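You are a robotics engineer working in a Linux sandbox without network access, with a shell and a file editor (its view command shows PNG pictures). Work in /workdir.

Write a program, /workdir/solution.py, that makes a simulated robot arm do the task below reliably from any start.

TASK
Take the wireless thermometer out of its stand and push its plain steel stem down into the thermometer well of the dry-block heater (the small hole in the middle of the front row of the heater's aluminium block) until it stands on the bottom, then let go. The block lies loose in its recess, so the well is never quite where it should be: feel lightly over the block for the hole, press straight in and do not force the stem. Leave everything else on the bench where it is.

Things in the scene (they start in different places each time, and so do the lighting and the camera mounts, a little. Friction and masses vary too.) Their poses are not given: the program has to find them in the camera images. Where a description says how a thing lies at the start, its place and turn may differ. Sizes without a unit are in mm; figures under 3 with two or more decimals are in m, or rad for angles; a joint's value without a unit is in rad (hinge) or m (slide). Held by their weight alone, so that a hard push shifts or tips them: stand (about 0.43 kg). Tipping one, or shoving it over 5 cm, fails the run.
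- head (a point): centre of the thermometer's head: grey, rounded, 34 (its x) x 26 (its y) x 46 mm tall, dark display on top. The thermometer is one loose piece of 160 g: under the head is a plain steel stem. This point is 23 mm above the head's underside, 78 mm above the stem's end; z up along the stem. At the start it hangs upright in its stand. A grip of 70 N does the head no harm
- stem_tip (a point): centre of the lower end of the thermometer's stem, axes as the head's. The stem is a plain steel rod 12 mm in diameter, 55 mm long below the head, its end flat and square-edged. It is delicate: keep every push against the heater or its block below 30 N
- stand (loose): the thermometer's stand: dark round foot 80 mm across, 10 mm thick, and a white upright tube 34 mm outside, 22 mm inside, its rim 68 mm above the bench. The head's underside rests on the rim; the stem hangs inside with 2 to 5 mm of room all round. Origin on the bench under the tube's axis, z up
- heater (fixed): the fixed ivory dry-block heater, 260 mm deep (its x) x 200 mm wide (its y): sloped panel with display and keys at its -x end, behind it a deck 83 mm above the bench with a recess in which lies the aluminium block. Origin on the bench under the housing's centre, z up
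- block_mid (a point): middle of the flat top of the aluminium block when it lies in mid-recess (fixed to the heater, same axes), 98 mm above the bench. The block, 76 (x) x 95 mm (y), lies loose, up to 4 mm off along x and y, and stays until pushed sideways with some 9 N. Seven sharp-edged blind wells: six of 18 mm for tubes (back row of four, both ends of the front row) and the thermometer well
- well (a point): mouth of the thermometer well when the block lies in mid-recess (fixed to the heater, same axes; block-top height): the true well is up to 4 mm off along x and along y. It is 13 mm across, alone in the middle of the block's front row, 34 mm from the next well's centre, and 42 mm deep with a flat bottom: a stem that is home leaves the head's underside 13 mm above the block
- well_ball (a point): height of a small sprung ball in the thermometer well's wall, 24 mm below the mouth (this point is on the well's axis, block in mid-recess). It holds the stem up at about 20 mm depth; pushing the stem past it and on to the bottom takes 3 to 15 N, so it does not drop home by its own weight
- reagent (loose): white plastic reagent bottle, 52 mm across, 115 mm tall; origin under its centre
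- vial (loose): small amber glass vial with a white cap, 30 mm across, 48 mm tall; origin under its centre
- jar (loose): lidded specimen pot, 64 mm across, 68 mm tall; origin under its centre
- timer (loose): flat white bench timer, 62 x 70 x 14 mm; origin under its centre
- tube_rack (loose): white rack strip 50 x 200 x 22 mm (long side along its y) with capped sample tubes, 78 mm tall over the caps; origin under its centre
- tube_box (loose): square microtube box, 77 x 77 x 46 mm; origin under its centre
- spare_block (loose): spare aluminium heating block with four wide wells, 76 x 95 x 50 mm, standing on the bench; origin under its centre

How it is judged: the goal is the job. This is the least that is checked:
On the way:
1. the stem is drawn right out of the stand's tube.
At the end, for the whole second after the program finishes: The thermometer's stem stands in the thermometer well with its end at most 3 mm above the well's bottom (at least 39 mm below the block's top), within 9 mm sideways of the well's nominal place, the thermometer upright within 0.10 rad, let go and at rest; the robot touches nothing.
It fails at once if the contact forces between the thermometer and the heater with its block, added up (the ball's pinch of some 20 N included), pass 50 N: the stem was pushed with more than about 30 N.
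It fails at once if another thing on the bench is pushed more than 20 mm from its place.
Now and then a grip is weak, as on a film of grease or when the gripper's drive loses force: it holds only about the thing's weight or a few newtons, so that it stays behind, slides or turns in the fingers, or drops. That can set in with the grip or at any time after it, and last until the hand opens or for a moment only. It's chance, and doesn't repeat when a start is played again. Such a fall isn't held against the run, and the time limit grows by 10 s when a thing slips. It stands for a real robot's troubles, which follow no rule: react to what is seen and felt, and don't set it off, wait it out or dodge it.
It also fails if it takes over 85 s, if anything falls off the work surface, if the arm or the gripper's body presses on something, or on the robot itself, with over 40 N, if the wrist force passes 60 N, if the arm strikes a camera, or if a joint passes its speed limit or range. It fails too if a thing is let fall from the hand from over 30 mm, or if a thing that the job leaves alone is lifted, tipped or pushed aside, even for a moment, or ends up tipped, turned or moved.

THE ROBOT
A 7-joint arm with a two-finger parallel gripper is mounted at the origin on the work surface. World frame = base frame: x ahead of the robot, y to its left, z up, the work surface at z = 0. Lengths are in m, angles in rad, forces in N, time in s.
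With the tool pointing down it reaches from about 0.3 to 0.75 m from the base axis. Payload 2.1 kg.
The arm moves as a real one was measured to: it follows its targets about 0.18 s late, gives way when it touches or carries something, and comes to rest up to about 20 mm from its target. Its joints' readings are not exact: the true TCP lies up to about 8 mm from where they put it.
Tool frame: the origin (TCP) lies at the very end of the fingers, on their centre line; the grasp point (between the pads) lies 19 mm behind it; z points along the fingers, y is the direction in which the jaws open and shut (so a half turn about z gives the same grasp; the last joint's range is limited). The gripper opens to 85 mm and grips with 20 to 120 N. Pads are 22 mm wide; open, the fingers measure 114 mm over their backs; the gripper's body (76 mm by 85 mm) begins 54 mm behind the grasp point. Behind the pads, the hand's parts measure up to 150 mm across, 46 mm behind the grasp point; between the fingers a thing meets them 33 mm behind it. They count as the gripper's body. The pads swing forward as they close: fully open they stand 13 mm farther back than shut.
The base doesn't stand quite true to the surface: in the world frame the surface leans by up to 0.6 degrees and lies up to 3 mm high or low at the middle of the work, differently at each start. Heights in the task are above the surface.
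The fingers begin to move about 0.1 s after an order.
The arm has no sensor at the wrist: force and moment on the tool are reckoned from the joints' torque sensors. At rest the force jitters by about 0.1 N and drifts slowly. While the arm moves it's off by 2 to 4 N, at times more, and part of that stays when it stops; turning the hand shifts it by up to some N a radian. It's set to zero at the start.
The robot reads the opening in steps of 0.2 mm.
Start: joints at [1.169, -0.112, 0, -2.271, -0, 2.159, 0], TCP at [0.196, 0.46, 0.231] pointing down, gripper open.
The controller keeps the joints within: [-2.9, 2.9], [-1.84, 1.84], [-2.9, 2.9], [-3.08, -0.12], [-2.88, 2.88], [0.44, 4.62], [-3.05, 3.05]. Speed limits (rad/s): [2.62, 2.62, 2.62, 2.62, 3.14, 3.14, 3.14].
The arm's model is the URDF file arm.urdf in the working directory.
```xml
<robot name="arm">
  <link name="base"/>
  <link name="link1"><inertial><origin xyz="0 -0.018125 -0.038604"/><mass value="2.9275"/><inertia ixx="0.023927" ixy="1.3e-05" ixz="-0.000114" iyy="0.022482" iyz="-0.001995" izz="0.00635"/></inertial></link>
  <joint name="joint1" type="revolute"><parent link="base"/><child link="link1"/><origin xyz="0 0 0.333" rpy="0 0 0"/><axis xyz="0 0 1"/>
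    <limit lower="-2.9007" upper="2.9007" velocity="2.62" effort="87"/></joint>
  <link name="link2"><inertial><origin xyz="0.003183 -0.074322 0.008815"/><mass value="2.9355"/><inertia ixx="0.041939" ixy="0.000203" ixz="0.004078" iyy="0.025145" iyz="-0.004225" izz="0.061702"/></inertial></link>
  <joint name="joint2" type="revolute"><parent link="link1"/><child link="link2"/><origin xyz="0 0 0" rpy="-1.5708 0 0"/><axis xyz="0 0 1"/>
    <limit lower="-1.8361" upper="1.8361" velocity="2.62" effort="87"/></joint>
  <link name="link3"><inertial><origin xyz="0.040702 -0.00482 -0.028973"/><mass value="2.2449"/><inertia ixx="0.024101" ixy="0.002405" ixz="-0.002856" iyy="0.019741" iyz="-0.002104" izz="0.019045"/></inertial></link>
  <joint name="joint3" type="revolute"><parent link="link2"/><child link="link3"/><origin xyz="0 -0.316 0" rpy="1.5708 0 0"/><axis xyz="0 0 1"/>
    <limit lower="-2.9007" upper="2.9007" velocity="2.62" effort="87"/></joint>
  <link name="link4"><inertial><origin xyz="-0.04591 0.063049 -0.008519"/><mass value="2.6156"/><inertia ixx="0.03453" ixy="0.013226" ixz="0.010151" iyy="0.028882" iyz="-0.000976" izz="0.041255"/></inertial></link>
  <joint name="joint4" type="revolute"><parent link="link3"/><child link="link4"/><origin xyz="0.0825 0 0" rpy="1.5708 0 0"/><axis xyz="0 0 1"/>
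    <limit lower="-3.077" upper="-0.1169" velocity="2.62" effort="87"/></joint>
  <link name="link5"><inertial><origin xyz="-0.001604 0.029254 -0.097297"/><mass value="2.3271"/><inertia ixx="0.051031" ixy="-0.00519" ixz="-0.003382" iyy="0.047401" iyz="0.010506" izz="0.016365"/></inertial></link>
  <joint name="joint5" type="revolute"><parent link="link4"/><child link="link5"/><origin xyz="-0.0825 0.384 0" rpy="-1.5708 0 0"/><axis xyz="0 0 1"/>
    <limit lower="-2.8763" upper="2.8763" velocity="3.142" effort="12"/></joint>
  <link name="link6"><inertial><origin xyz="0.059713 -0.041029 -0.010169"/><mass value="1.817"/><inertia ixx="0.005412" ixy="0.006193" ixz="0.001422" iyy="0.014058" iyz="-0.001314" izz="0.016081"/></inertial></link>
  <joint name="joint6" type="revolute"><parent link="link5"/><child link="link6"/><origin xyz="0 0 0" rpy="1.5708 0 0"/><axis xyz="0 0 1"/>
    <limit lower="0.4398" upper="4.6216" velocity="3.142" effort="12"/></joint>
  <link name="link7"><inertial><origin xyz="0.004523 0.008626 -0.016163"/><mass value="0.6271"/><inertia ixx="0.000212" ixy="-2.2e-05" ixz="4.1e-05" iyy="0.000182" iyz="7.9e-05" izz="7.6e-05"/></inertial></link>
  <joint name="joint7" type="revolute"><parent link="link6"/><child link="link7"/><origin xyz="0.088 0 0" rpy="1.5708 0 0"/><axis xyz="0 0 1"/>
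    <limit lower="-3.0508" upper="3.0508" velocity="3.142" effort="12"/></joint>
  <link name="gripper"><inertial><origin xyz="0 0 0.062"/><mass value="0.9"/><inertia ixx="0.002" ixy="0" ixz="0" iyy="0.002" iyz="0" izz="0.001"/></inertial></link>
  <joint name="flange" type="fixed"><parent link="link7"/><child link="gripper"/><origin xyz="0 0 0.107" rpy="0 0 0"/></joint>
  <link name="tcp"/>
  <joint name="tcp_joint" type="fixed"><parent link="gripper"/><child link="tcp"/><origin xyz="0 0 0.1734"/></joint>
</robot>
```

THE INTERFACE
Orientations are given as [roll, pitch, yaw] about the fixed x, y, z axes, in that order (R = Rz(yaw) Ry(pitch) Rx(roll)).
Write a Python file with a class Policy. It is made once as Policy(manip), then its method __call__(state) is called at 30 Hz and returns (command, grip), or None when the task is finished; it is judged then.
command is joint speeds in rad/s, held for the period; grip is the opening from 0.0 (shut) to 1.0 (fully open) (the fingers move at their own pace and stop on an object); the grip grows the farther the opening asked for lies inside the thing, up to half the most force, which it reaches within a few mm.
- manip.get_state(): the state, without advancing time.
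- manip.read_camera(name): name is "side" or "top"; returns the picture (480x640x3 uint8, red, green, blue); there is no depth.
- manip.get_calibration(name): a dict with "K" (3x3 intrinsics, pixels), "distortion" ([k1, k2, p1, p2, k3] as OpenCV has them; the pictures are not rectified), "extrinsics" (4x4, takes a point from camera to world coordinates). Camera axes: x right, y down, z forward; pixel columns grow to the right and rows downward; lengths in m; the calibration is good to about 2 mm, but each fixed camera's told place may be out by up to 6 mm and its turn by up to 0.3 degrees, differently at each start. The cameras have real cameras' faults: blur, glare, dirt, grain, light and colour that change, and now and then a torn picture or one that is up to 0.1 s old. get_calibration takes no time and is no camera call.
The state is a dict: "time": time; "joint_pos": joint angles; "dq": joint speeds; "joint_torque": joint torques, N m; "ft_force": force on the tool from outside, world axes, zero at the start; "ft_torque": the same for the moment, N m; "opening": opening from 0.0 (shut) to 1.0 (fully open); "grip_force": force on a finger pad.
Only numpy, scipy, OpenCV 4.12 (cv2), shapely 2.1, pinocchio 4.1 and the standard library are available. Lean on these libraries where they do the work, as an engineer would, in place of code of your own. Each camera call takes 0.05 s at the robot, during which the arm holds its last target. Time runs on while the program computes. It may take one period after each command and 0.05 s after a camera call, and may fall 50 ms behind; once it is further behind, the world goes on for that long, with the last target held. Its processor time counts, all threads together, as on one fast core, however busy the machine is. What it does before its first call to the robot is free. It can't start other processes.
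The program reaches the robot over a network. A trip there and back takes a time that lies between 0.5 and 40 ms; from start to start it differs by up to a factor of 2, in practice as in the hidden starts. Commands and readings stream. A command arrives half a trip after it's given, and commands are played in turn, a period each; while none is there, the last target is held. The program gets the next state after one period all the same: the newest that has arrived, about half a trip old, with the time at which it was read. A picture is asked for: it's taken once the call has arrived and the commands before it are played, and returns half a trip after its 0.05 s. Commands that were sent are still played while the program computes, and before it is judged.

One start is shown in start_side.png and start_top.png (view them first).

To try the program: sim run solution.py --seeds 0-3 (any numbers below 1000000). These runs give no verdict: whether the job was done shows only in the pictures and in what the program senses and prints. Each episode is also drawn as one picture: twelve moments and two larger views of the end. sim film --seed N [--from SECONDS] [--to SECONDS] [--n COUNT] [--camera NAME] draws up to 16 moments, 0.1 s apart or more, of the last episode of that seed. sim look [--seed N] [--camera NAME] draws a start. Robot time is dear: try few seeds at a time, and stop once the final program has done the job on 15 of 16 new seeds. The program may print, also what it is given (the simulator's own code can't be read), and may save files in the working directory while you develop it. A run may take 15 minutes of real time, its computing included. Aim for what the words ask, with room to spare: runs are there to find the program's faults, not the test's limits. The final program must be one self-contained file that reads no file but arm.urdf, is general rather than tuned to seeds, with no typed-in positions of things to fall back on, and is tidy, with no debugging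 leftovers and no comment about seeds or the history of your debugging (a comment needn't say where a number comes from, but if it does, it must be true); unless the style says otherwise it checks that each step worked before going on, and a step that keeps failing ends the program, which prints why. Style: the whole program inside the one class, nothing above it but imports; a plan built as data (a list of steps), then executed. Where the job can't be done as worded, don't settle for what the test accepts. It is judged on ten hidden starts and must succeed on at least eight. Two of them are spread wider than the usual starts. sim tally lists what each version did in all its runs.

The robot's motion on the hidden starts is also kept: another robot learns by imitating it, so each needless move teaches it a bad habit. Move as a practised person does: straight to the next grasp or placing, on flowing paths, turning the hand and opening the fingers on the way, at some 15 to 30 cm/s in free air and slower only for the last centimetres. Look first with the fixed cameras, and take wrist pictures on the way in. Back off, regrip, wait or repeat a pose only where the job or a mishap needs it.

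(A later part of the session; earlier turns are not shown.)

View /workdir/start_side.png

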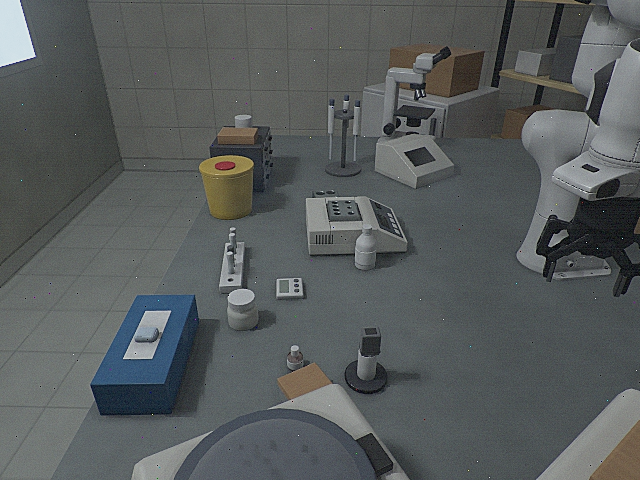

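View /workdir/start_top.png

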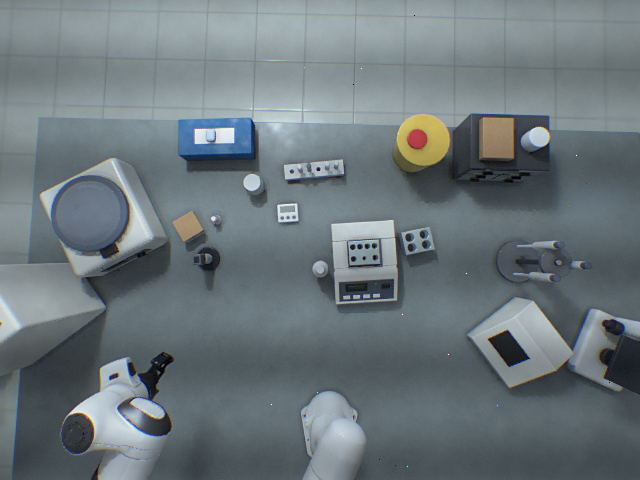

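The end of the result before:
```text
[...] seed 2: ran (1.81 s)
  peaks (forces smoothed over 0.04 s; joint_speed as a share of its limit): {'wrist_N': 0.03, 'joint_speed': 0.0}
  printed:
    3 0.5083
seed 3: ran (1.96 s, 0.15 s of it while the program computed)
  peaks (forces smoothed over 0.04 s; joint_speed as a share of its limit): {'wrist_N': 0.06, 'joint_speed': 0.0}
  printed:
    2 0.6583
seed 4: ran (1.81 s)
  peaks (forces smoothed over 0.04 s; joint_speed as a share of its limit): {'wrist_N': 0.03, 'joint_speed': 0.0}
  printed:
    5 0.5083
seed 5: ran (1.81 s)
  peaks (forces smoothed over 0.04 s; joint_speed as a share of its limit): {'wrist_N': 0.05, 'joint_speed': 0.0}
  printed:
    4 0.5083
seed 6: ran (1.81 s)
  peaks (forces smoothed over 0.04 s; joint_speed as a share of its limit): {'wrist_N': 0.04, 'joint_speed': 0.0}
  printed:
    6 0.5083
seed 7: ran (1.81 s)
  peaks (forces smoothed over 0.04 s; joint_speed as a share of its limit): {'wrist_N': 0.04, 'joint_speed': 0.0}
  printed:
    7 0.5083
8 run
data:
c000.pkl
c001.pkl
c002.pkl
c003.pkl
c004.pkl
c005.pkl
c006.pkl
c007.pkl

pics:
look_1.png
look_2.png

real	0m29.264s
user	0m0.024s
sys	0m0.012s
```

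```bash
cd /workdir; cat > dev/v.py <<'E'
import pickle,glob,cv2,numpy as np
D=[pickle.load(open(f,'rb')) for f in sorted(glob.glob('data/c*.pkl'))]
np.set_printoptions(precision=3,suppress=True)
for d in D: print(d['top_cal']['extrinsics'][:3,3],d['top_cal']['K'][0,0],d['side_cal']['extrinsics'][:3,3],d['side_cal']['K'][0,0])
T=[cv2.resize(np.median(d['top'],0).astype(np.uint8)[110:360,140:480,::-1],None,fx=1.5,fy=1.5,interpolation=cv2.INTER_CUBIC) for d in D]
cv2.imwrite('pics/a.png',np.vstack([np.hstack(T[i:i+3]) for i in (0,3)]+[np.hstack(T[6:8]+[T[0]*0])]))
E
python3 dev/v.py
```

View /workdir/pics/a.png

```text
[0.493 0.03  1.242] 366.18 [0.589 1.032 0.655] 461.38
[0.5   0.012 1.223] 366.18 [0.585 1.014 0.649] 461.38
[0.495 0.026 1.245] 366.18 [0.558 1.039 0.642] 461.38
[0.492 0.038 1.246] 366.18 [0.579 1.031 0.684] 461.38
[0.493 0.031 1.232] 366.18 [0.567 1.022 0.669] 461.38
[0.491 0.019 1.249] 366.18 [0.604 1.005 0.671] 461.38
[0.529 0.013 1.238] 366.18 [0.589 1.017 0.659] 461.38
[0.474 0.01  1.226] 366.18 [0.563 1.007 0.671] 461.38
```

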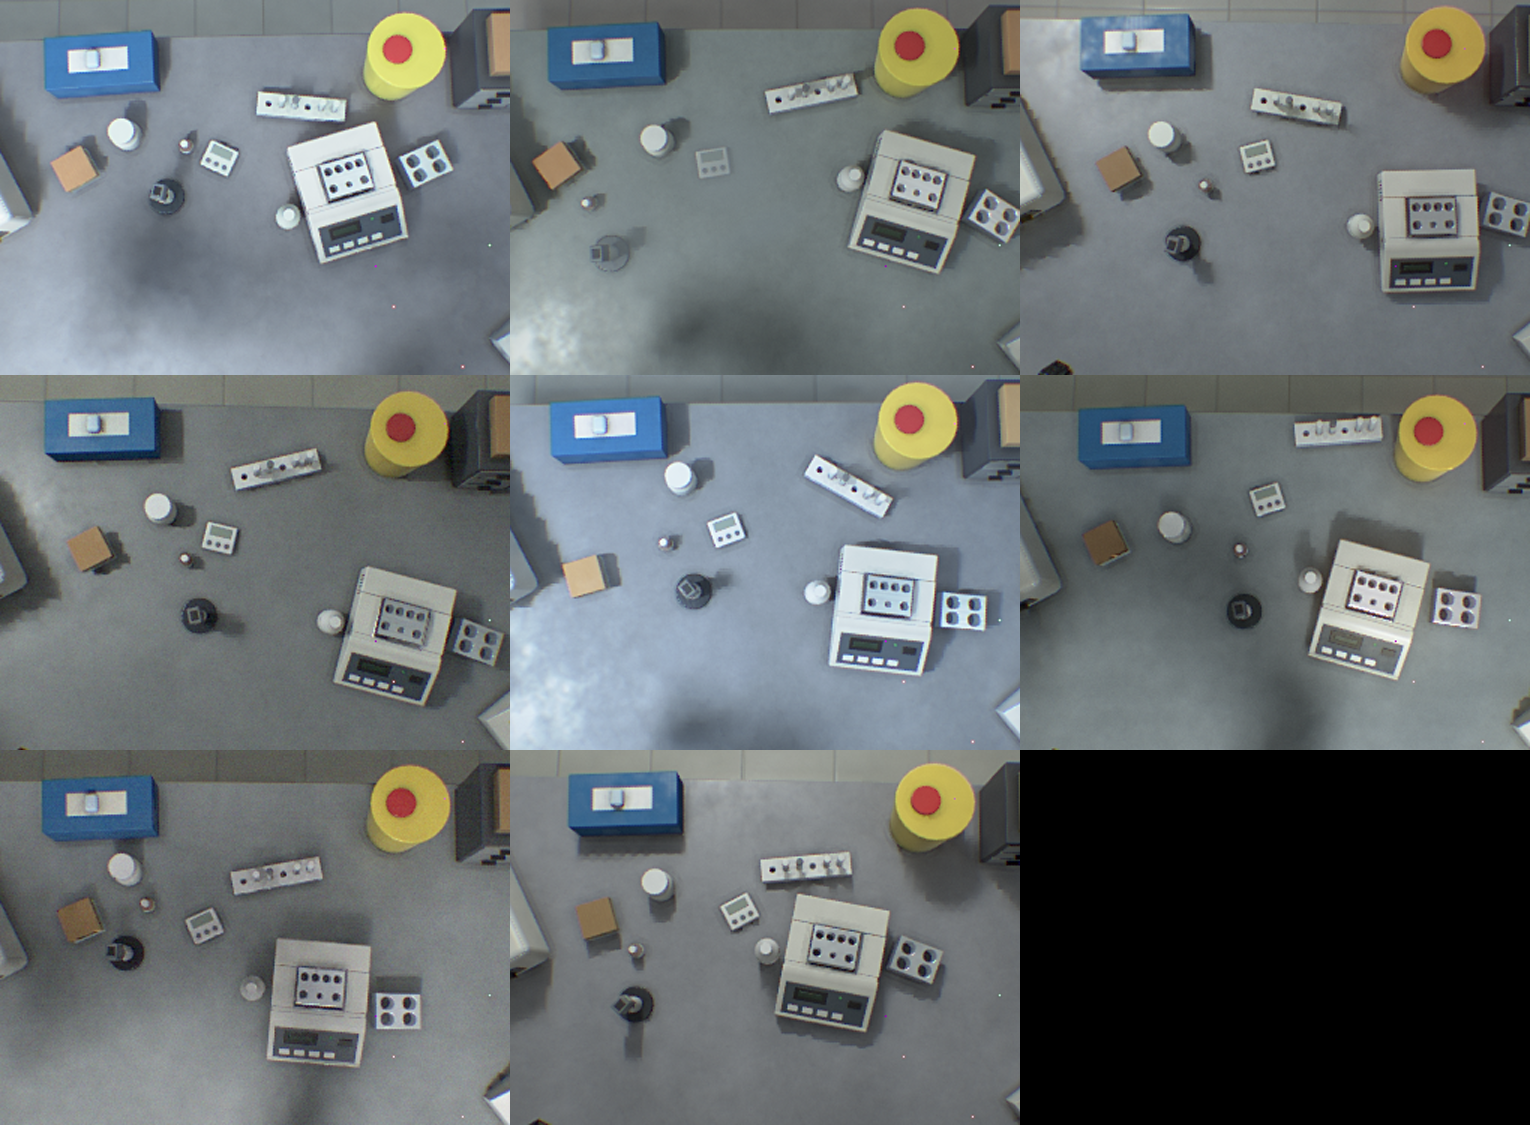

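```bash
cd /workdir; cat > dev/common.py <<'E'
import pickle,glob,cv2,numpy as np
np.set_printoptions(precision=4,suppress=True,linewidth=160)
def load(): return [pickle.load(open(f,'rb')) for f in sorted(glob.glob('/workdir/data/c*.pkl'))]
def proj(c,P):
    E=np.linalg.inv(c['extrinsics']);P=np.asarray(P,float).reshape(-1,3)
    return cv2.projectPoints(P,cv2.Rodrigues(E[:3,:3])[0],E[:3,3],c['K'],c['distortion'])[0].reshape(-1,2)
def back(c,uv,z):
    n=cv2.undistortPoints(np.array(uv,float).reshape(-1,1,2),c['K'],c['distortion']).reshape(-1,2)
    d=np.c_[n,np.ones(len(n))]@c['extrinsics'][:3,:3].T;o=c['extrinsics'][:3,3]
    return o+d*((z-o[2])/d[:,2:3])
def crop(im,uv,w,h,s):
    p=cv2.getRectSubPix(im,(w,h),(float(round(uv[0]))+.5*(w%2==0),float(round(uv[1]))+.5*(h%2==0)))
    return cv2.resize(p,None,fx=s,fy=s,interpolation=cv2.INTER_CUBIC)[...,::-1]
E
cat > dev/v.py <<'E'
from common import *
D=load()
st=[(165,196),(100,253),(163,243),(198,240),(183,215),(224,235),(127,203),(125,254)]
bl=[(346,177),(410,185),(412,216),(404,245),(378,220),(355,219),(321,237),(325,197)]
A=[];B=[];C=[];E=[]
for d,s,b in zip(D,st,bl):
    t=np.median(d['top'],0).astype(np.uint8);sd=np.median(d['side'],0).astype(np.uint8)
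    s=np.array(s)/1.5+(140,110);b=np.array(b)/1.5+(140,110)
    S=back(d['top_cal'],s,.01)[0];Bk=back(d['top_cal'],b,.098)[0];print(S,Bk)
    A.append(crop(t,s,48,48,8));B.append(crop(t,b,48,48,8))
    C.append(crop(sd,proj(d['side_cal'],S+(0,0,.04))[0],64,80,6));E.append(crop(sd,proj(d['side_cal'],Bk)[0],64,48,6))
g=lambda L:np.vstack([np.hstack(L[:4]),np.hstack(L[4:8])])
cv2.imwrite('pics/a.png',np.vstack([g(A),g(B)]));cv2.imwrite('pics/b.png',np.vstack([g(C),g(E)]))
E
python3 dev/v.py
```

View /workdir/pics/a.png

View /workdir/pics/b.png

```text
[0.5957 0.2725 0.01  ] [ 0.6206 -0.1247  0.098 ]
[0.4718 0.3961 0.01  ] [ 0.6086 -0.2686  0.098 ]
[0.4608 0.2845 0.01  ] [ 0.5314 -0.2516  0.098 ]
[0.4955 0.1802 0.01  ] [ 0.491  -0.2602  0.098 ]
[0.5428 0.2176 0.01  ] [ 0.5225 -0.1984  0.098 ]
[0.5071 0.1435 0.01  ] [ 0.5424 -0.1389  0.098 ]
[0.5758 0.3383 0.01  ] [ 0.5072 -0.0889  0.098 ]
[0.4515 0.3625 0.01  ] [ 0.5823 -0.0709  0.098 ]
```

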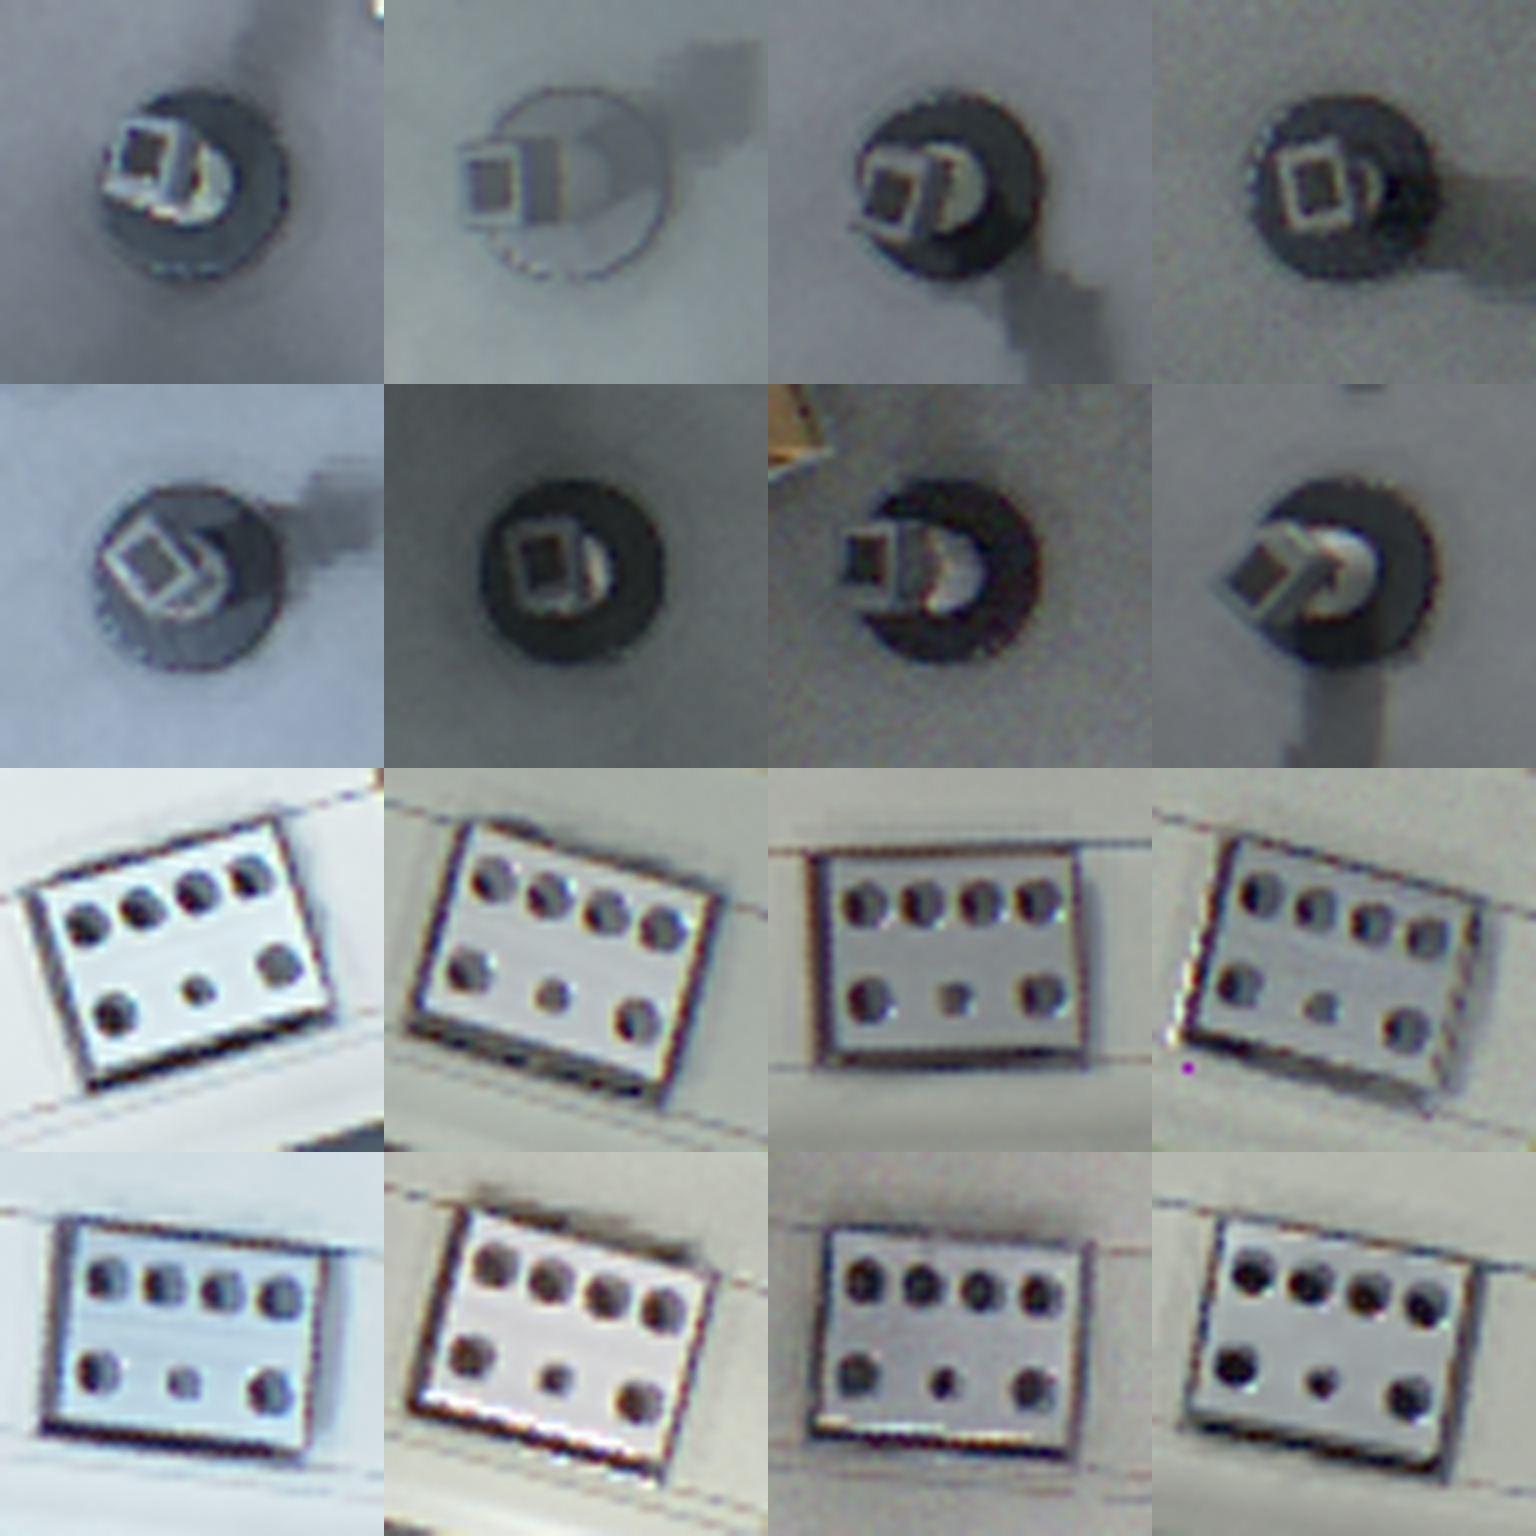

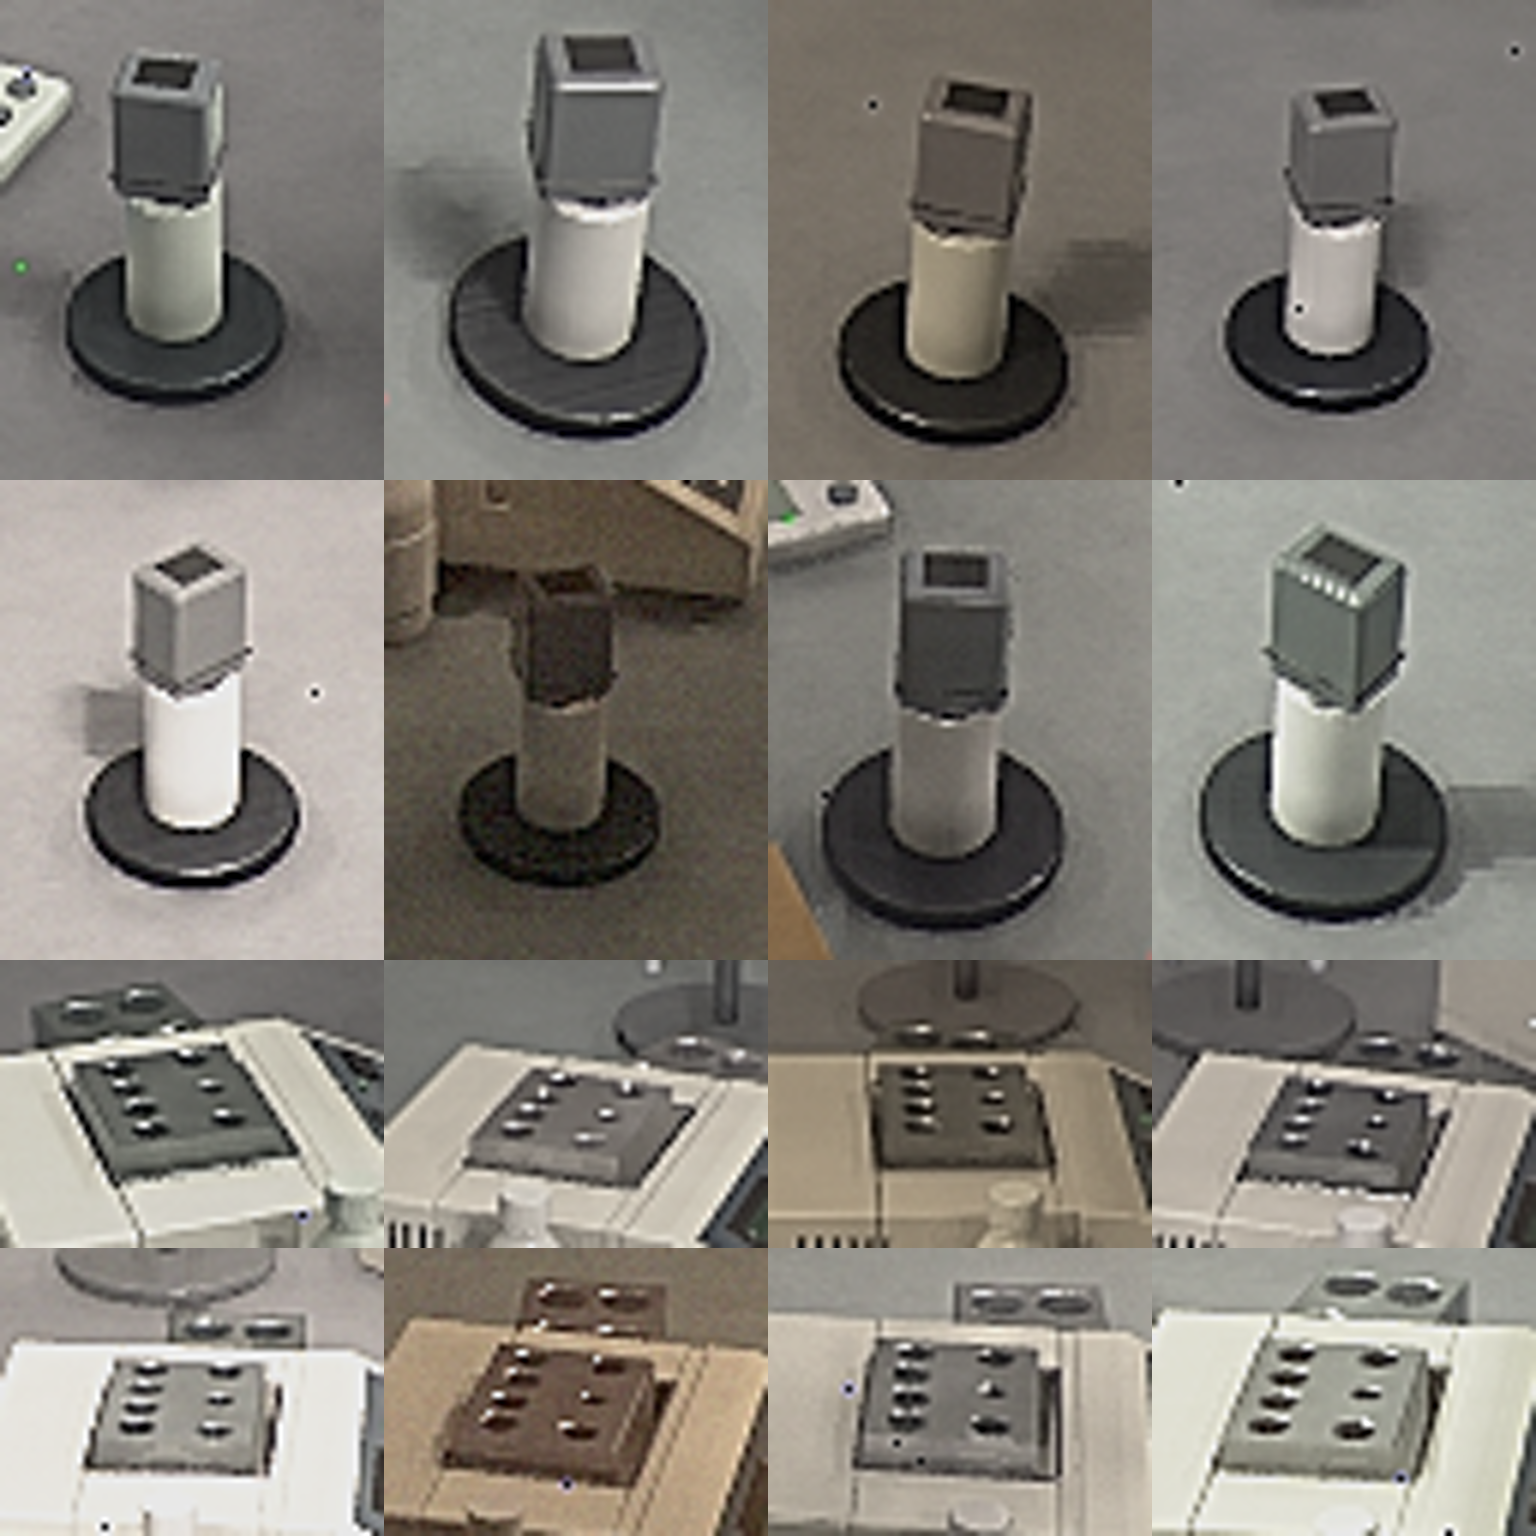

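```bash
cd /workdir; cat > dev/vis0.py <<'E'
from common import *
from scipy.optimize import least_squares
import time
class Cam:
    def __init__(s,c,frames):
        s.K=c['K'];s.o=c['extrinsics'][:3,3];s.P=s.K@np.linalg.inv(c['extrinsics'])[:3]
        s.maps=cv2.initUndistortRectifyMap(c['K'],c['distortion'],None,c['K'],(640,480),cv2.CV_32FC1)
        s.im=cv2.remap(np.median(frames,0).astype(np.float32),*s.maps,cv2.INTER_CUBIC)
    def px(s,X):
        h=X@s.P[:,:3].T+s.P[:,3];return h[...,:2]/h[...,2:]
    def plan(s,img,z,x0,y0,res,nx,ny):
        H=s.P@np.array([[0,res,x0],[res,0,y0],[0,0,z],[0,0,1]])
        return cv2.warpPerspective(img,H,(ny,nx),flags=cv2.INTER_LINEAR|cv2.WARP_INVERSE_MAP,borderMode=cv2.BORDER_REPLICATE)
HOLES=np.array([(.018,y,.009) for y in(-.034,-.0113,.0113,.034)]+[(-.019,-.034,.009),(-.019,.034,.009),(-.019,0,.0065)])
def R2(a): return np.array([[np.cos(a),-np.sin(a)],[np.sin(a),np.cos(a)]])
def coarse_block(c):
    res=.0025;g=c.plan(np.log(c.im.mean(2).clip(0)+10),.098,.25,-.6,res,240,480)
    k=np.arange(-17,18)*res;G=np.stack(np.meshgrid(k,k,indexing='ij'),-1);best=[]
    for a in np.radians(np.arange(-90,91,5)):
        L=G@R2(a);d=np.min(np.linalg.norm(L[:,:,None]-HOLES[:,:2],axis=-1)-HOLES[:,2],-1)
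        t=np.clip(d/res*.6,-.5,.5).astype(np.float32);m=((abs(L[...,0])<.034)&(abs(L[...,1])<.045)).astype(np.float32)
        r=cv2.matchTemplate(g,t,cv2.TM_CCOEFF_NORMED,mask=m);r[~np.isfinite(r)]=0
        _,v,_,(j,i)=cv2.minMaxLoc(r);best.append((v,.25+(i+17)*res,-.6+(j+17)*res,a))
    return max(best)
if __name__=='__main__':
    acc=[]
    for d in load():
        c=Cam(d['top_cal'],d['top']);t=time.time();b=coarse_block(c);print(np.array(b),time.time()-t)
        k=np.arange(-190,190)*.0004;G=np.stack(np.meshgrid(-k,-k,indexing='ij'),-1)@R2(b[3]).T+b[1:3]
        uv=c.px(np.dstack([G,np.full(G.shape[:2],.098)])).astype(np.float32)
        acc.append(cv2.remap(c.im,uv[...,0],uv[...,1],cv2.INTER_CUBIC)[...,::-1])
    cv2.imwrite('/workdir/pics/a.png',np.vstack([np.hstack(acc[:4]),np.hstack(acc[4:8])]))
E
cd dev; python3 vis0.py
```

View /workdir/pics/a.png

```text
[ 0.902   0.625  -0.1225  0.2618] 3.0718839168548584
[ 0.9155  0.6125 -0.265  -0.2618] 3.0377025604248047
[ 0.8716  0.535  -0.25    0.0873] 3.0255157947540283
[ 0.8909  0.49   -0.255  -0.2618] 2.9960761070251465
[ 0.8684  0.5225 -0.1975 -0.1745] 3.069399833679199
[ 0.9441  0.545  -0.1375 -0.2618] 3.0185210704803467
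[ 0.8946  0.51   -0.085  -0.0873] 3.0207977294921875
[ 0.8975  0.585  -0.0675 -0.1745] 3.0017449855804443
[ WARN:0@25.424] global loadsave.cpp:1063 imwrite_ Unsupported depth image for selected encoder is fallbacked to CV_8U.
```

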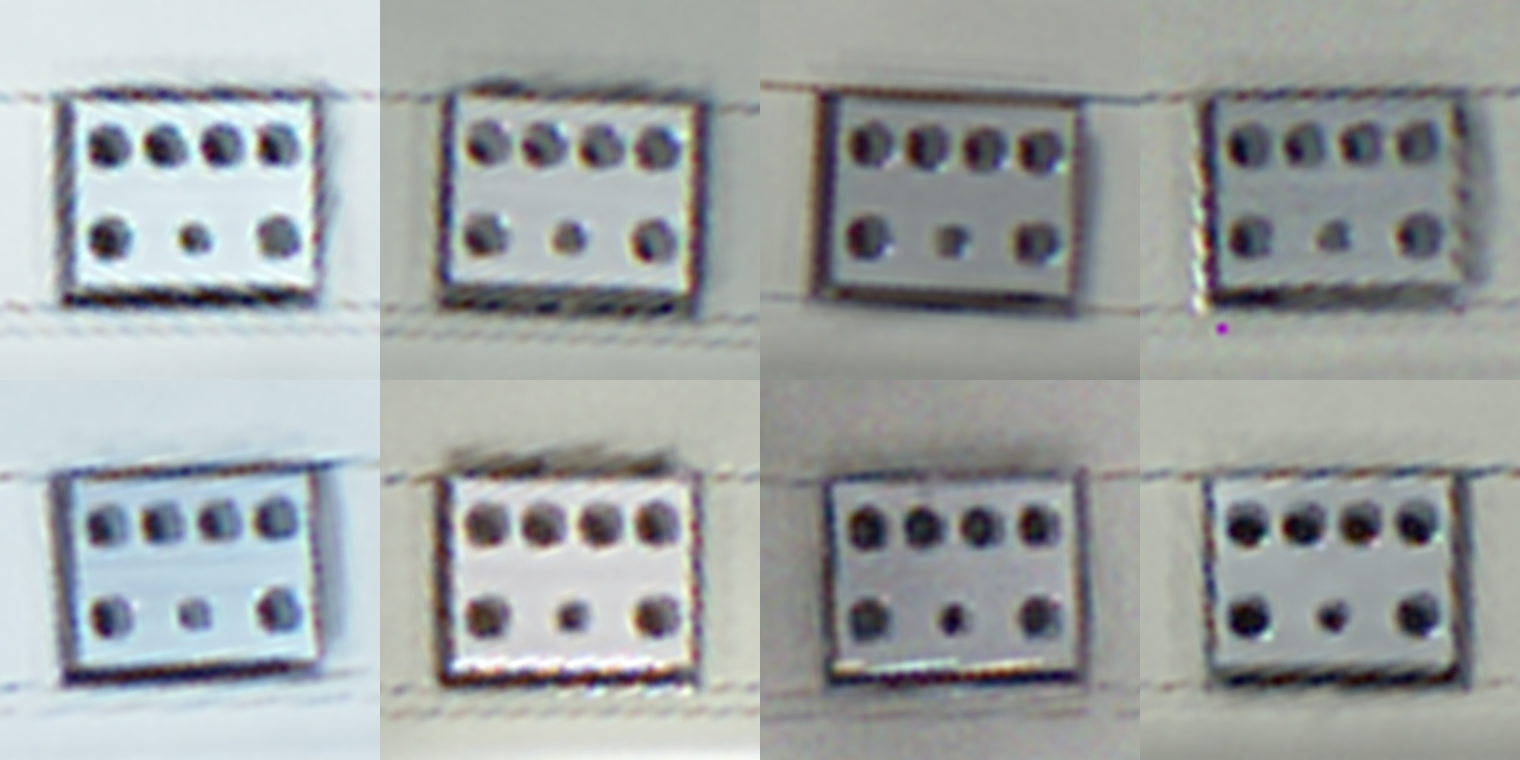

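```bash
cd /workdir/dev; cat > vis1.py <<'E'
from vis0 import *
from scipy.special import ndtr
from scipy.spatial.transform import Rotation as Rot
from scipy import ndimage
def ring(r,z,n=20,c=(0,0)):
    a=np.arange(n)*2*np.pi/n;r=r*(1+.33*(np.pi/n)**2);return np.c_[c[0]+r*np.cos(a),c[1]+r*np.sin(a),np.full(n,z)]
def rect(a,b,z): return np.array([(a,b,z),(-a,b,z),(-a,-b,z),(a,-b,z)])
def octo(a,b,z,r): return np.vstack([rect(a,b-r,z),rect(a-r,b,z)])
def Rz(a): return Rot.from_euler('z',a).as_matrix()
def head_parts(cam,p,R,disp=(.011,.008),r=.002):
    body=np.vstack([octo(.017,.013,.023-r,r),rect(.017-r,.013-r,.023),octo(.017,.013,-.023,r)])
    e=R.T@(cam.o-p);parts=[body]
    a,b=.017-r/2,.013-r/2
    sx=np.sign(e[0]);parts.append(np.array([(sx*.017,y,z) for y in(-.013+r,.013-r) for z in(-.023,.023-r)]+[(sx*a,np.sign(e[1])*b,z) for z in(-.023,.023-r)]))
    parts+= [octo(.017,.013,.023-r/2,r),rect(*disp,.0235)]
    return [x@R.T+p for x in parts]
def stand_parts(cam,v,**k):
    o=np.array([v[0],v[1],0])
    return [x+o for x in(np.vstack([ring(.04,0),ring(.04,.01)]),ring(.04,.01),np.vstack([ring(.017,.01),ring(.017,.068)]))]+head_parts(cam,o+(v[2],v[3],.091),Rz(v[4]),**k)
def cover(cam,pts,uv,sig):
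    h=cam.px(pts);h=h[cv2.convexHull(h.astype(np.float32),returnPoints=False)[:,0]]
    e=np.roll(h,-1,0)-h;n=np.c_[-e[:,1],e[:,0]]/np.linalg.norm(e,axis=1)[:,None]
    return ndtr((n@uv.T-(n*h).sum(1)[:,None]).min(0)/sig)
def design(cam,parts,uv,sig):
    c=(uv-uv.mean(0))/20;B=np.c_[np.ones(len(uv)),c];left=np.ones(len(uv));cols=[]
    for pts in parts[::-1]:
        k=cover(cam,pts,uv,sig);cols.append(B*(k*left)[:,None]);left=left*(1-k)
    return np.hstack(cols+[B*left[:,None]])
def pixels(cam,parts,m):
    M=np.zeros((480,640),np.uint8)
    for p in parts: cv2.fillConvexPoly(M,cv2.convexHull(np.round(cam.px(p)).astype(np.int32)),1)
    v,u=np.nonzero(cv2.dilate(M,cv2.getStructuringElement(cv2.MORPH_ELLIPSE,(2*m+1,)*2)));return np.c_[u,v]
def resid(cam,parts,uv,y,sig):
    A=design(cam,parts,uv.astype(float),sig);G=A.T@A;G[np.diag_indices_from(G)]+=np.tile([1e-3,.3,.3],len(G)//3)
    return y-A@np.linalg.solve(G,A.T@y)
def fit(cam,model,v0,scale,sig=.6,m=3):
    g=cam.im@np.float32([.3,.5,.2]);uv=pixels(cam,model(v0),m);y=g[uv[:,1],uv[:,0]].astype(float);y=(y-y.mean())/y.std()
    r=least_squares(lambda d:resid(cam,model(v0+d*scale),uv,y,sig),np.zeros(len(v0)),loss='soft_l1',f_scale=.2,diff_step=None,max_nfev=15,xtol=1e-2,ftol=1e-3)
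    return v0+r.x*scale,np.sqrt(np.mean(r.fun**2))
def coarse_stand(top,side):
    res=.004;x0,y0,nx,ny=.2,-.7,160,350
    X=np.stack(np.meshgrid(x0+res*np.arange(nx),y0+res*np.arange(ny),indexing='ij'),-1)
    g=cv2.GaussianBlur(np.log(side.im.mean(2).clip(0)+10),(0,0),.8)
    S=lambda dx,dy,z:side.plan(g,z,x0+dx,y0+dy,res,nx,ny)
    ang=np.radians([-20,20,55,90,125,160,200])
    foot=np.array([S(.031*np.cos(a),.031*np.sin(a),.01) for a in ang])
    out=np.array([S(.05*np.cos(a),.05*np.sin(a),0) for a in ang])
    tube=np.array([S(dx,.012,z) for dx in(-.008,.008) for z in(.02,.035,.055)])
    head=np.array([S(dx,.01,z) for dx in(-.007,.007) for z in(.078,.09,.103)])
    f=np.sort(foot,0)[-2];t=np.sort(tube,0)[1];h=np.sort(head,0)[-2]
    sc=np.clip(t-f,-1,.8)+np.clip(t-h,-1,.4)+np.clip(out-foot,-.4,.4).mean(0)*2-foot.std(0)-head.std(0)-tube.std(0)
    pk=np.argwhere(sc==ndimage.maximum_filter(sc,15));pk=pk[np.argsort(-sc[tuple(pk.T)])[:3]]
    return [(sc[i,j],*X[i,j]) for i,j in pk]
def draw(cam,parts,w,h,s):
    c=np.round(cam.px(np.vstack(parts)).mean(0));im=np.ascontiguousarray(crop(cam.im.clip(0,255).astype(np.uint8),c,w+1,h+1,s))
    for p in parts:
        q=(cam.px(p)-c+(w/2+.5,h/2+.5))*s-.5;cv2.polylines(im,[cv2.convexHull(np.round(q*16).astype(np.int32))],True,(0,255,0),1,cv2.LINE_AA,4)
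    return im
if __name__=='__main__':
    A=[];B=[]
    for d in load():
        top=Cam(d['top_cal'],d['top']);side=Cam(d['side_cal'],d['side']);t=time.time()
        c=coarse_stand(top,side);print(np.array(c).ravel(),time.time()-t)
        sc=np.array([1e-3]*4+[.05])
        rs=[fit(side,lambda v:stand_parts(side,v),np.array([*c[0][1:],0,0,a]),sc) for a in(-.8,0.05,.8,1.5)]
        v,e=min(rs,key=lambda r:r[1]);print('  side',v,np.array([r[1] for r in rs]),time.time()-t)
        w,e=fit(top,lambda v:stand_parts(top,v),v,sc,1.5);w[2:]=v[2:]
        w,e=fit(top,lambda v:stand_parts(top,v),w,sc,.7);print('  top ',w,e,(w-v)*[1e3,1e3,1e3,1e3,57.3])
        A.append(draw(side,stand_parts(side,v),62,80,6));B.append(draw(top,stand_parts(top,w),41,41-1,9)[:,:378])
    g=lambda L:np.vstack([np.hstack(L[:4]),np.hstack(L[4:8])])
    cv2.imwrite('../pics/a.png',np.vstack([g(A),g(B)]))
E
OMP_NUM_THREADS=1 python3 vis1.py
```

View /workdir/pics/a.png

```text
[ 1.4708  0.6     0.26    0.5929  0.516   0.54    0.5307  0.684  -0.424 ] 0.054746389389038086
  side [ 0.6007  0.2619  0.0013  0.002  -0.1893] [0.4556 0.4569 0.5136 0.5226] 0.8207745552062988
  top  [ 0.5971  0.2705  0.0013 -0.0007 -0.2081] 0.43321477577177336 [-3.5802  8.5729  0.0754 -2.7098 -1.0785]
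[ 1.732   0.46    0.384   0.5857  0.712  -0.28    0.5092  0.62   -0.116 ] 0.041200876235961914
  side [ 0.4657  0.3882  0.0016 -0.0007  0.0827] [0.475  0.437  0.4782 0.4705] 0.7402255535125732
  top  [ 0.4722  0.3949  0.0023 -0.0008  0.0774] 0.36067816329682556 [ 6.4877  6.6665  0.6788 -0.1051 -0.3061]
[ 1.6548  0.464   0.288   0.7429  0.436  -0.164   0.6721  0.384  -0.164 ] 0.032562971115112305
  side [ 0.4597  0.2918  0.0004  0.0026 -0.2336] [0.4015 0.4038 0.4406 0.445 ] 0.5253846645355225
  top  [ 0.4609  0.2869 -0.0009  0.0008 -0.2398] 0.3131962309790007 [ 1.2494 -4.8593 -1.3221 -1.8494 -0.3556]
[ 1.8421  0.496   0.18    0.5557  0.836   0.564   0.5426  0.592  -0.256 ] 0.03833436965942383
  side [ 0.4974  0.185  -0.0011  0.001   0.2199] [0.4798 0.4542 0.4529 0.4798] 0.5686843395233154
  top  [ 0.4965  0.1784 -0.0009 -0.0008  0.2234] 0.37646206109280506 [-0.9062 -6.6427  0.2883 -1.7383  0.2034]
[ 1.8481  0.54    0.216   0.5759  0.784  -0.252   0.5276  0.536  -0.044 ] 0.03656482696533203
  side [ 0.5413  0.215   0.0008 -0.0003  0.6999] [0.477  0.4477 0.4457 0.4487] 0.3913743495941162
  top  [0.539  0.216  0.0029 0.0004 0.6807] 0.38853336168259345 [-2.3008  0.9969  2.126   0.7515 -1.0981]
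[ 1.8397  0.508   0.14    0.6698  0.448  -0.408   0.554   0.772   0.12  ] 0.034322261810302734
  side [ 0.5103  0.1439  0.0033 -0.0021  1.9694] [0.5532 0.5187 0.5282 0.5133] 0.5011224746704102
  top  [ 0.5069  0.146  -0.0002 -0.0075  1.6676] 0.3292463930987021 [ -3.4148   2.1322  -3.4919  -5.3912 -17.2946]
[1.6153 0.58   0.34   0.5672 0.512  0.548  0.5409 0.396  0.008 ] 0.03527998924255371
  side [0.5798 0.3425 0.0005 0.0019 0.0156] [0.4659 0.4416 0.4311 0.483 ] 0.5056202411651611
  top  [ 0.5771  0.3439 -0.0018  0.0016 -0.0451] 0.2650285254108595 [-2.6951  1.3705 -2.2655 -0.2924 -3.4766]
[ 1.1762  0.464   0.36    0.575   0.44   -0.056   0.5722  0.784  -0.268 ] 0.03361845016479492
  side [ 0.4547  0.3627  0.0005 -0.0001 -0.7656] [0.383  0.3864 0.4373 0.4252] 1.0989153385162354
  top  [ 0.4518  0.3647 -0.001   0.002  -0.7192] 0.30869644239554417 [-2.9117  1.934  -1.4676  2.0675  2.6586]
```

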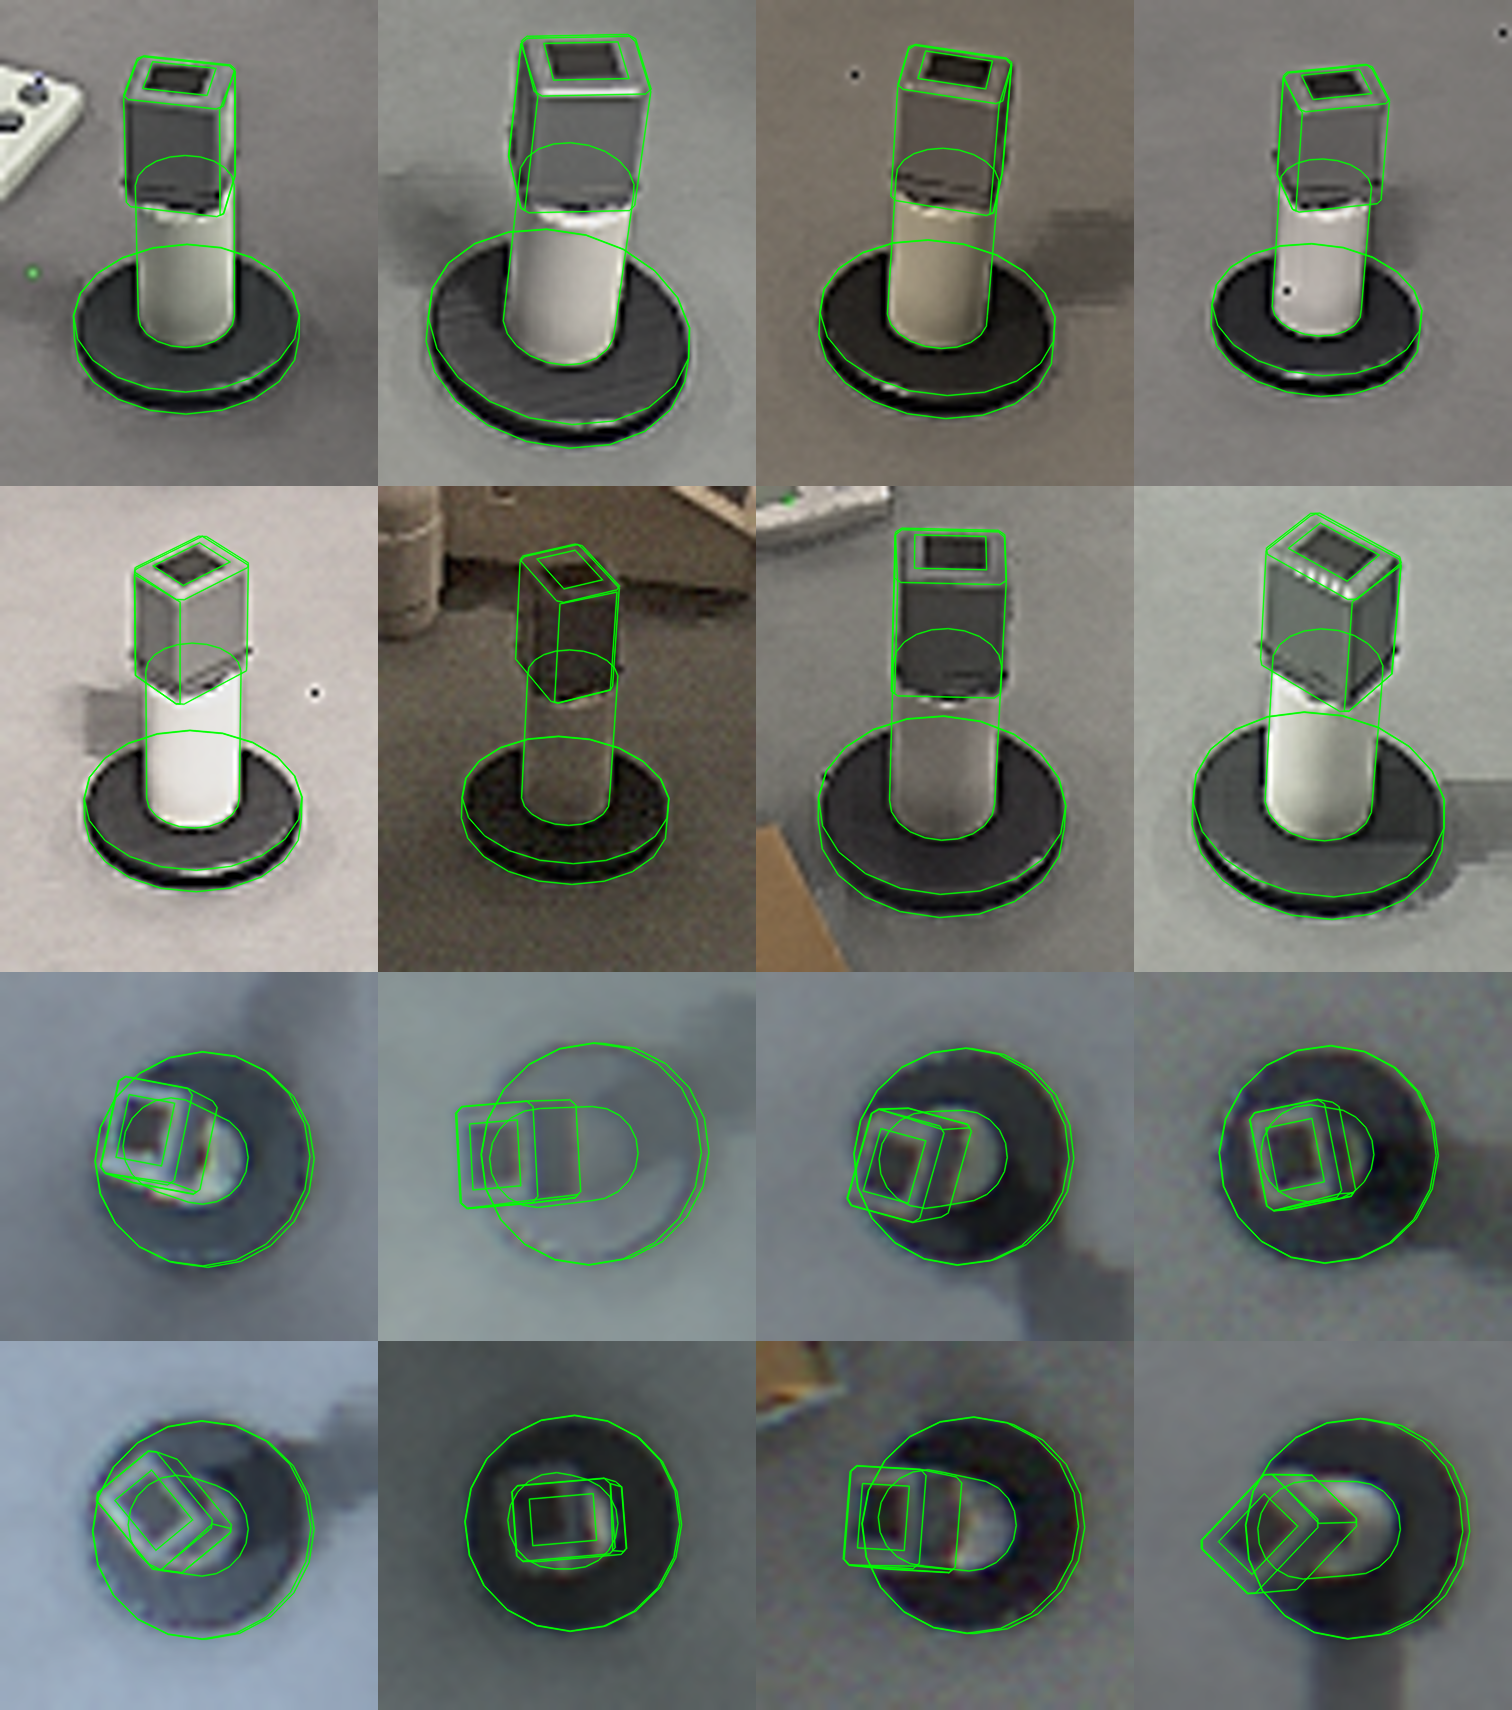

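```bash
cd /workdir/dev; mkdir -p ../logs; python3 - <<'E'
src=open('common.py').read()
v0=open('vis0.py').read().split("if __name__")[0].replace('from common import *','')
v1=open('vis1.py').read().split("if __name__")[0].replace('from vis0 import *','')
open('exp1.py','w').write(src+v0+v1+'''
import pinocchio as pin
class Policy:
    def __init__(s,m):
        s.m=m;s.M=pin.buildModelFromUrdf('arm.urdf');s.D=s.M.createData();s.f=s.M.getFrameId('tcp');s.g=s.run();s.log=[];s.pics=[];s.grip=1.;s.tag='';s.I=np.zeros(7)
    def fk(s,q):
        pin.framesForwardKinematics(s.M,s.D,q);T=s.D.oMf[s.f];return T.translation.copy(),T.rotation.copy()
    def J(s,q): return pin.computeFrameJacobian(s.M,s.D,q,s.f,pin.LOCAL_WORLD_ALIGNED).copy()
    def ik(s,p,R,q):
        for _ in range(4):
            a,B=s.fk(q);J=s.J(q);q=q+np.linalg.pinv(J)@np.r_[p-a,pin.log3(R@B.T)]
        return q
    def __call__(s,st):
        s.st=st
        if not s.log: s.qt=st['joint_pos'].copy();s.qr=s.qt.copy()
        try: q=next(s.g)
        except StopIteration:
            pickle.dump((s.log,s.pics),open('/workdir/logs/e1.pkl','wb'));return None
        v=np.clip((q-s.qt)*30,-1.5,1.5);s.qt=s.qt+v/30;s.log.append(dict(st,qt=s.qt.copy(),qr=s.qr.copy(),tag=s.tag));return v,s.grip
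    def move(s,p,R,T):
        p0,R0=s.fk(s.qr);w=pin.log3(R@R0.T);n=int(T*30)
        for i in range(1,n+1):
            u=i/n;u=u**3*(10-15*u+6*u*u);s.qr=s.ik(p0+u*(p-p0),pin.exp3(u*w)@R0,s.qr);yield s.qr+s.I
    def hold(s,T,k=0):
        for i in range(int(T*30)):
            s.I+=k*(s.qr-s.st['joint_pos'])/30;yield s.qr+s.I
    def snap(s):
        s.pics.append(dict(tag=s.tag,q=s.st['joint_pos'],**{n:s.m.read_camera(n) for n in('top','side')}))
    def run(s):
        m=s.m;cal={n:m.get_calibration(n) for n in('top','side')};fr={n:[m.read_camera(n) for _ in range(3)] for n in cal};s.pics.append((cal,fr))
        top,side=[Cam(cal[n],fr[n]) for n in('top','side')]
        b=coarse_block(top);c=coarse_stand(top,side);sc=np.array([1e-3]*4+[.05])
        v,e=fit(side,lambda v:stand_parts(side,v),np.array([*c[0][1:],0,0,0.]),sc)
        w,e=fit(top,lambda v:stand_parts(top,v),v,sc,1.5);w[2:]=v[2:];w,e=fit(top,lambda v:stand_parts(top,v),w,sc,.7)
        h=(v[:2]+v[2:4]+w[:2]+w[2:4])/2;well=np.array(b[1:3])+R2(b[3])@(-.019,0);print(v,w,b,well)
        dn=np.diag([1.,-1,-1]);R=Rz(v[4])@dn
        s.tag='go';yield from s.move(np.r_[h,.15],R,2.5);yield from s.hold(1);s.tag='int';yield from s.hold(1.5,2);s.snap()
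        s.tag='down';yield from s.move(np.r_[h,.081],R,1);yield from s.hold(.4);yield from s.hold(1.5,2);s.snap()
        s.tag='close';s.grip=0.;yield from s.hold(1.5);s.snap()
        s.tag='lift';yield from s.move(np.r_[h,.22],R,1.5);yield from s.hold(.7);s.snap()
        s.tag='carry';yield from s.move(np.r_[well,.22],dn,2.5);yield from s.hold(.7);s.snap()
        s.tag='hover';yield from s.move(np.r_[well,.185],dn,1);yield from s.hold(.4);yield from s.hold(1.5,2);s.snap()
        s.tag='circle'
        for i in range(180):
            a=i/90*2*np.pi;s.qr=s.ik(np.r_[well+.012*np.array([np.cos(a)-1,np.sin(a)]),.185],dn,s.qr);yield s.qr+s.I
        p=np.r_[well+R2(b[3])@(.017,0),.185];yield from s.move(p,dn,1);yield from s.hold(.4);yield from s.hold(1.5,2)
        s.tag='touch';f0=s.st['ft_force'][2]
        while s.st['ft_force'][2]-f0<10 and p[2]>.13:
            p[2]-=.01/30;s.qr=s.ik(p,dn,s.qr);yield s.qr+s.I
        yield from s.hold(.7);s.snap();p[2]+=.003
        s.tag='slide';yield from s.move(p+(0,.012,0),dn,1.5);yield from s.move(p-(0,.012,0),dn,3);yield from s.hold(.5)
        s.tag='up';yield from s.move(np.r_[p[:2],.19],dn,1);yield from s.hold(.5)
''')
E
cd ..; sim run dev/exp1.py --seeds 2
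```

```text
seed 2: ran (44.13 s, 3.58 s of it while the program computed)
  peaks (forces smoothed over 0.04 s; joint_speed as a share of its limit): {'wrist_N': 11.35, 'joint_speed': 0.16}
  printed:
    [ 0.4974  0.185  -0.0011  0.001   0.2094] [ 0.4962  0.1787 -0.0006 -0.0011  0.219 ] (0.8877090215682983, 0.49, -0.25499999999999995, np.float64(-0.2617993877991494)) [ 0.4716 -0.2501]
seed 2 drawn, picture: /workdir/pics/film_9_2.png
1 run
```

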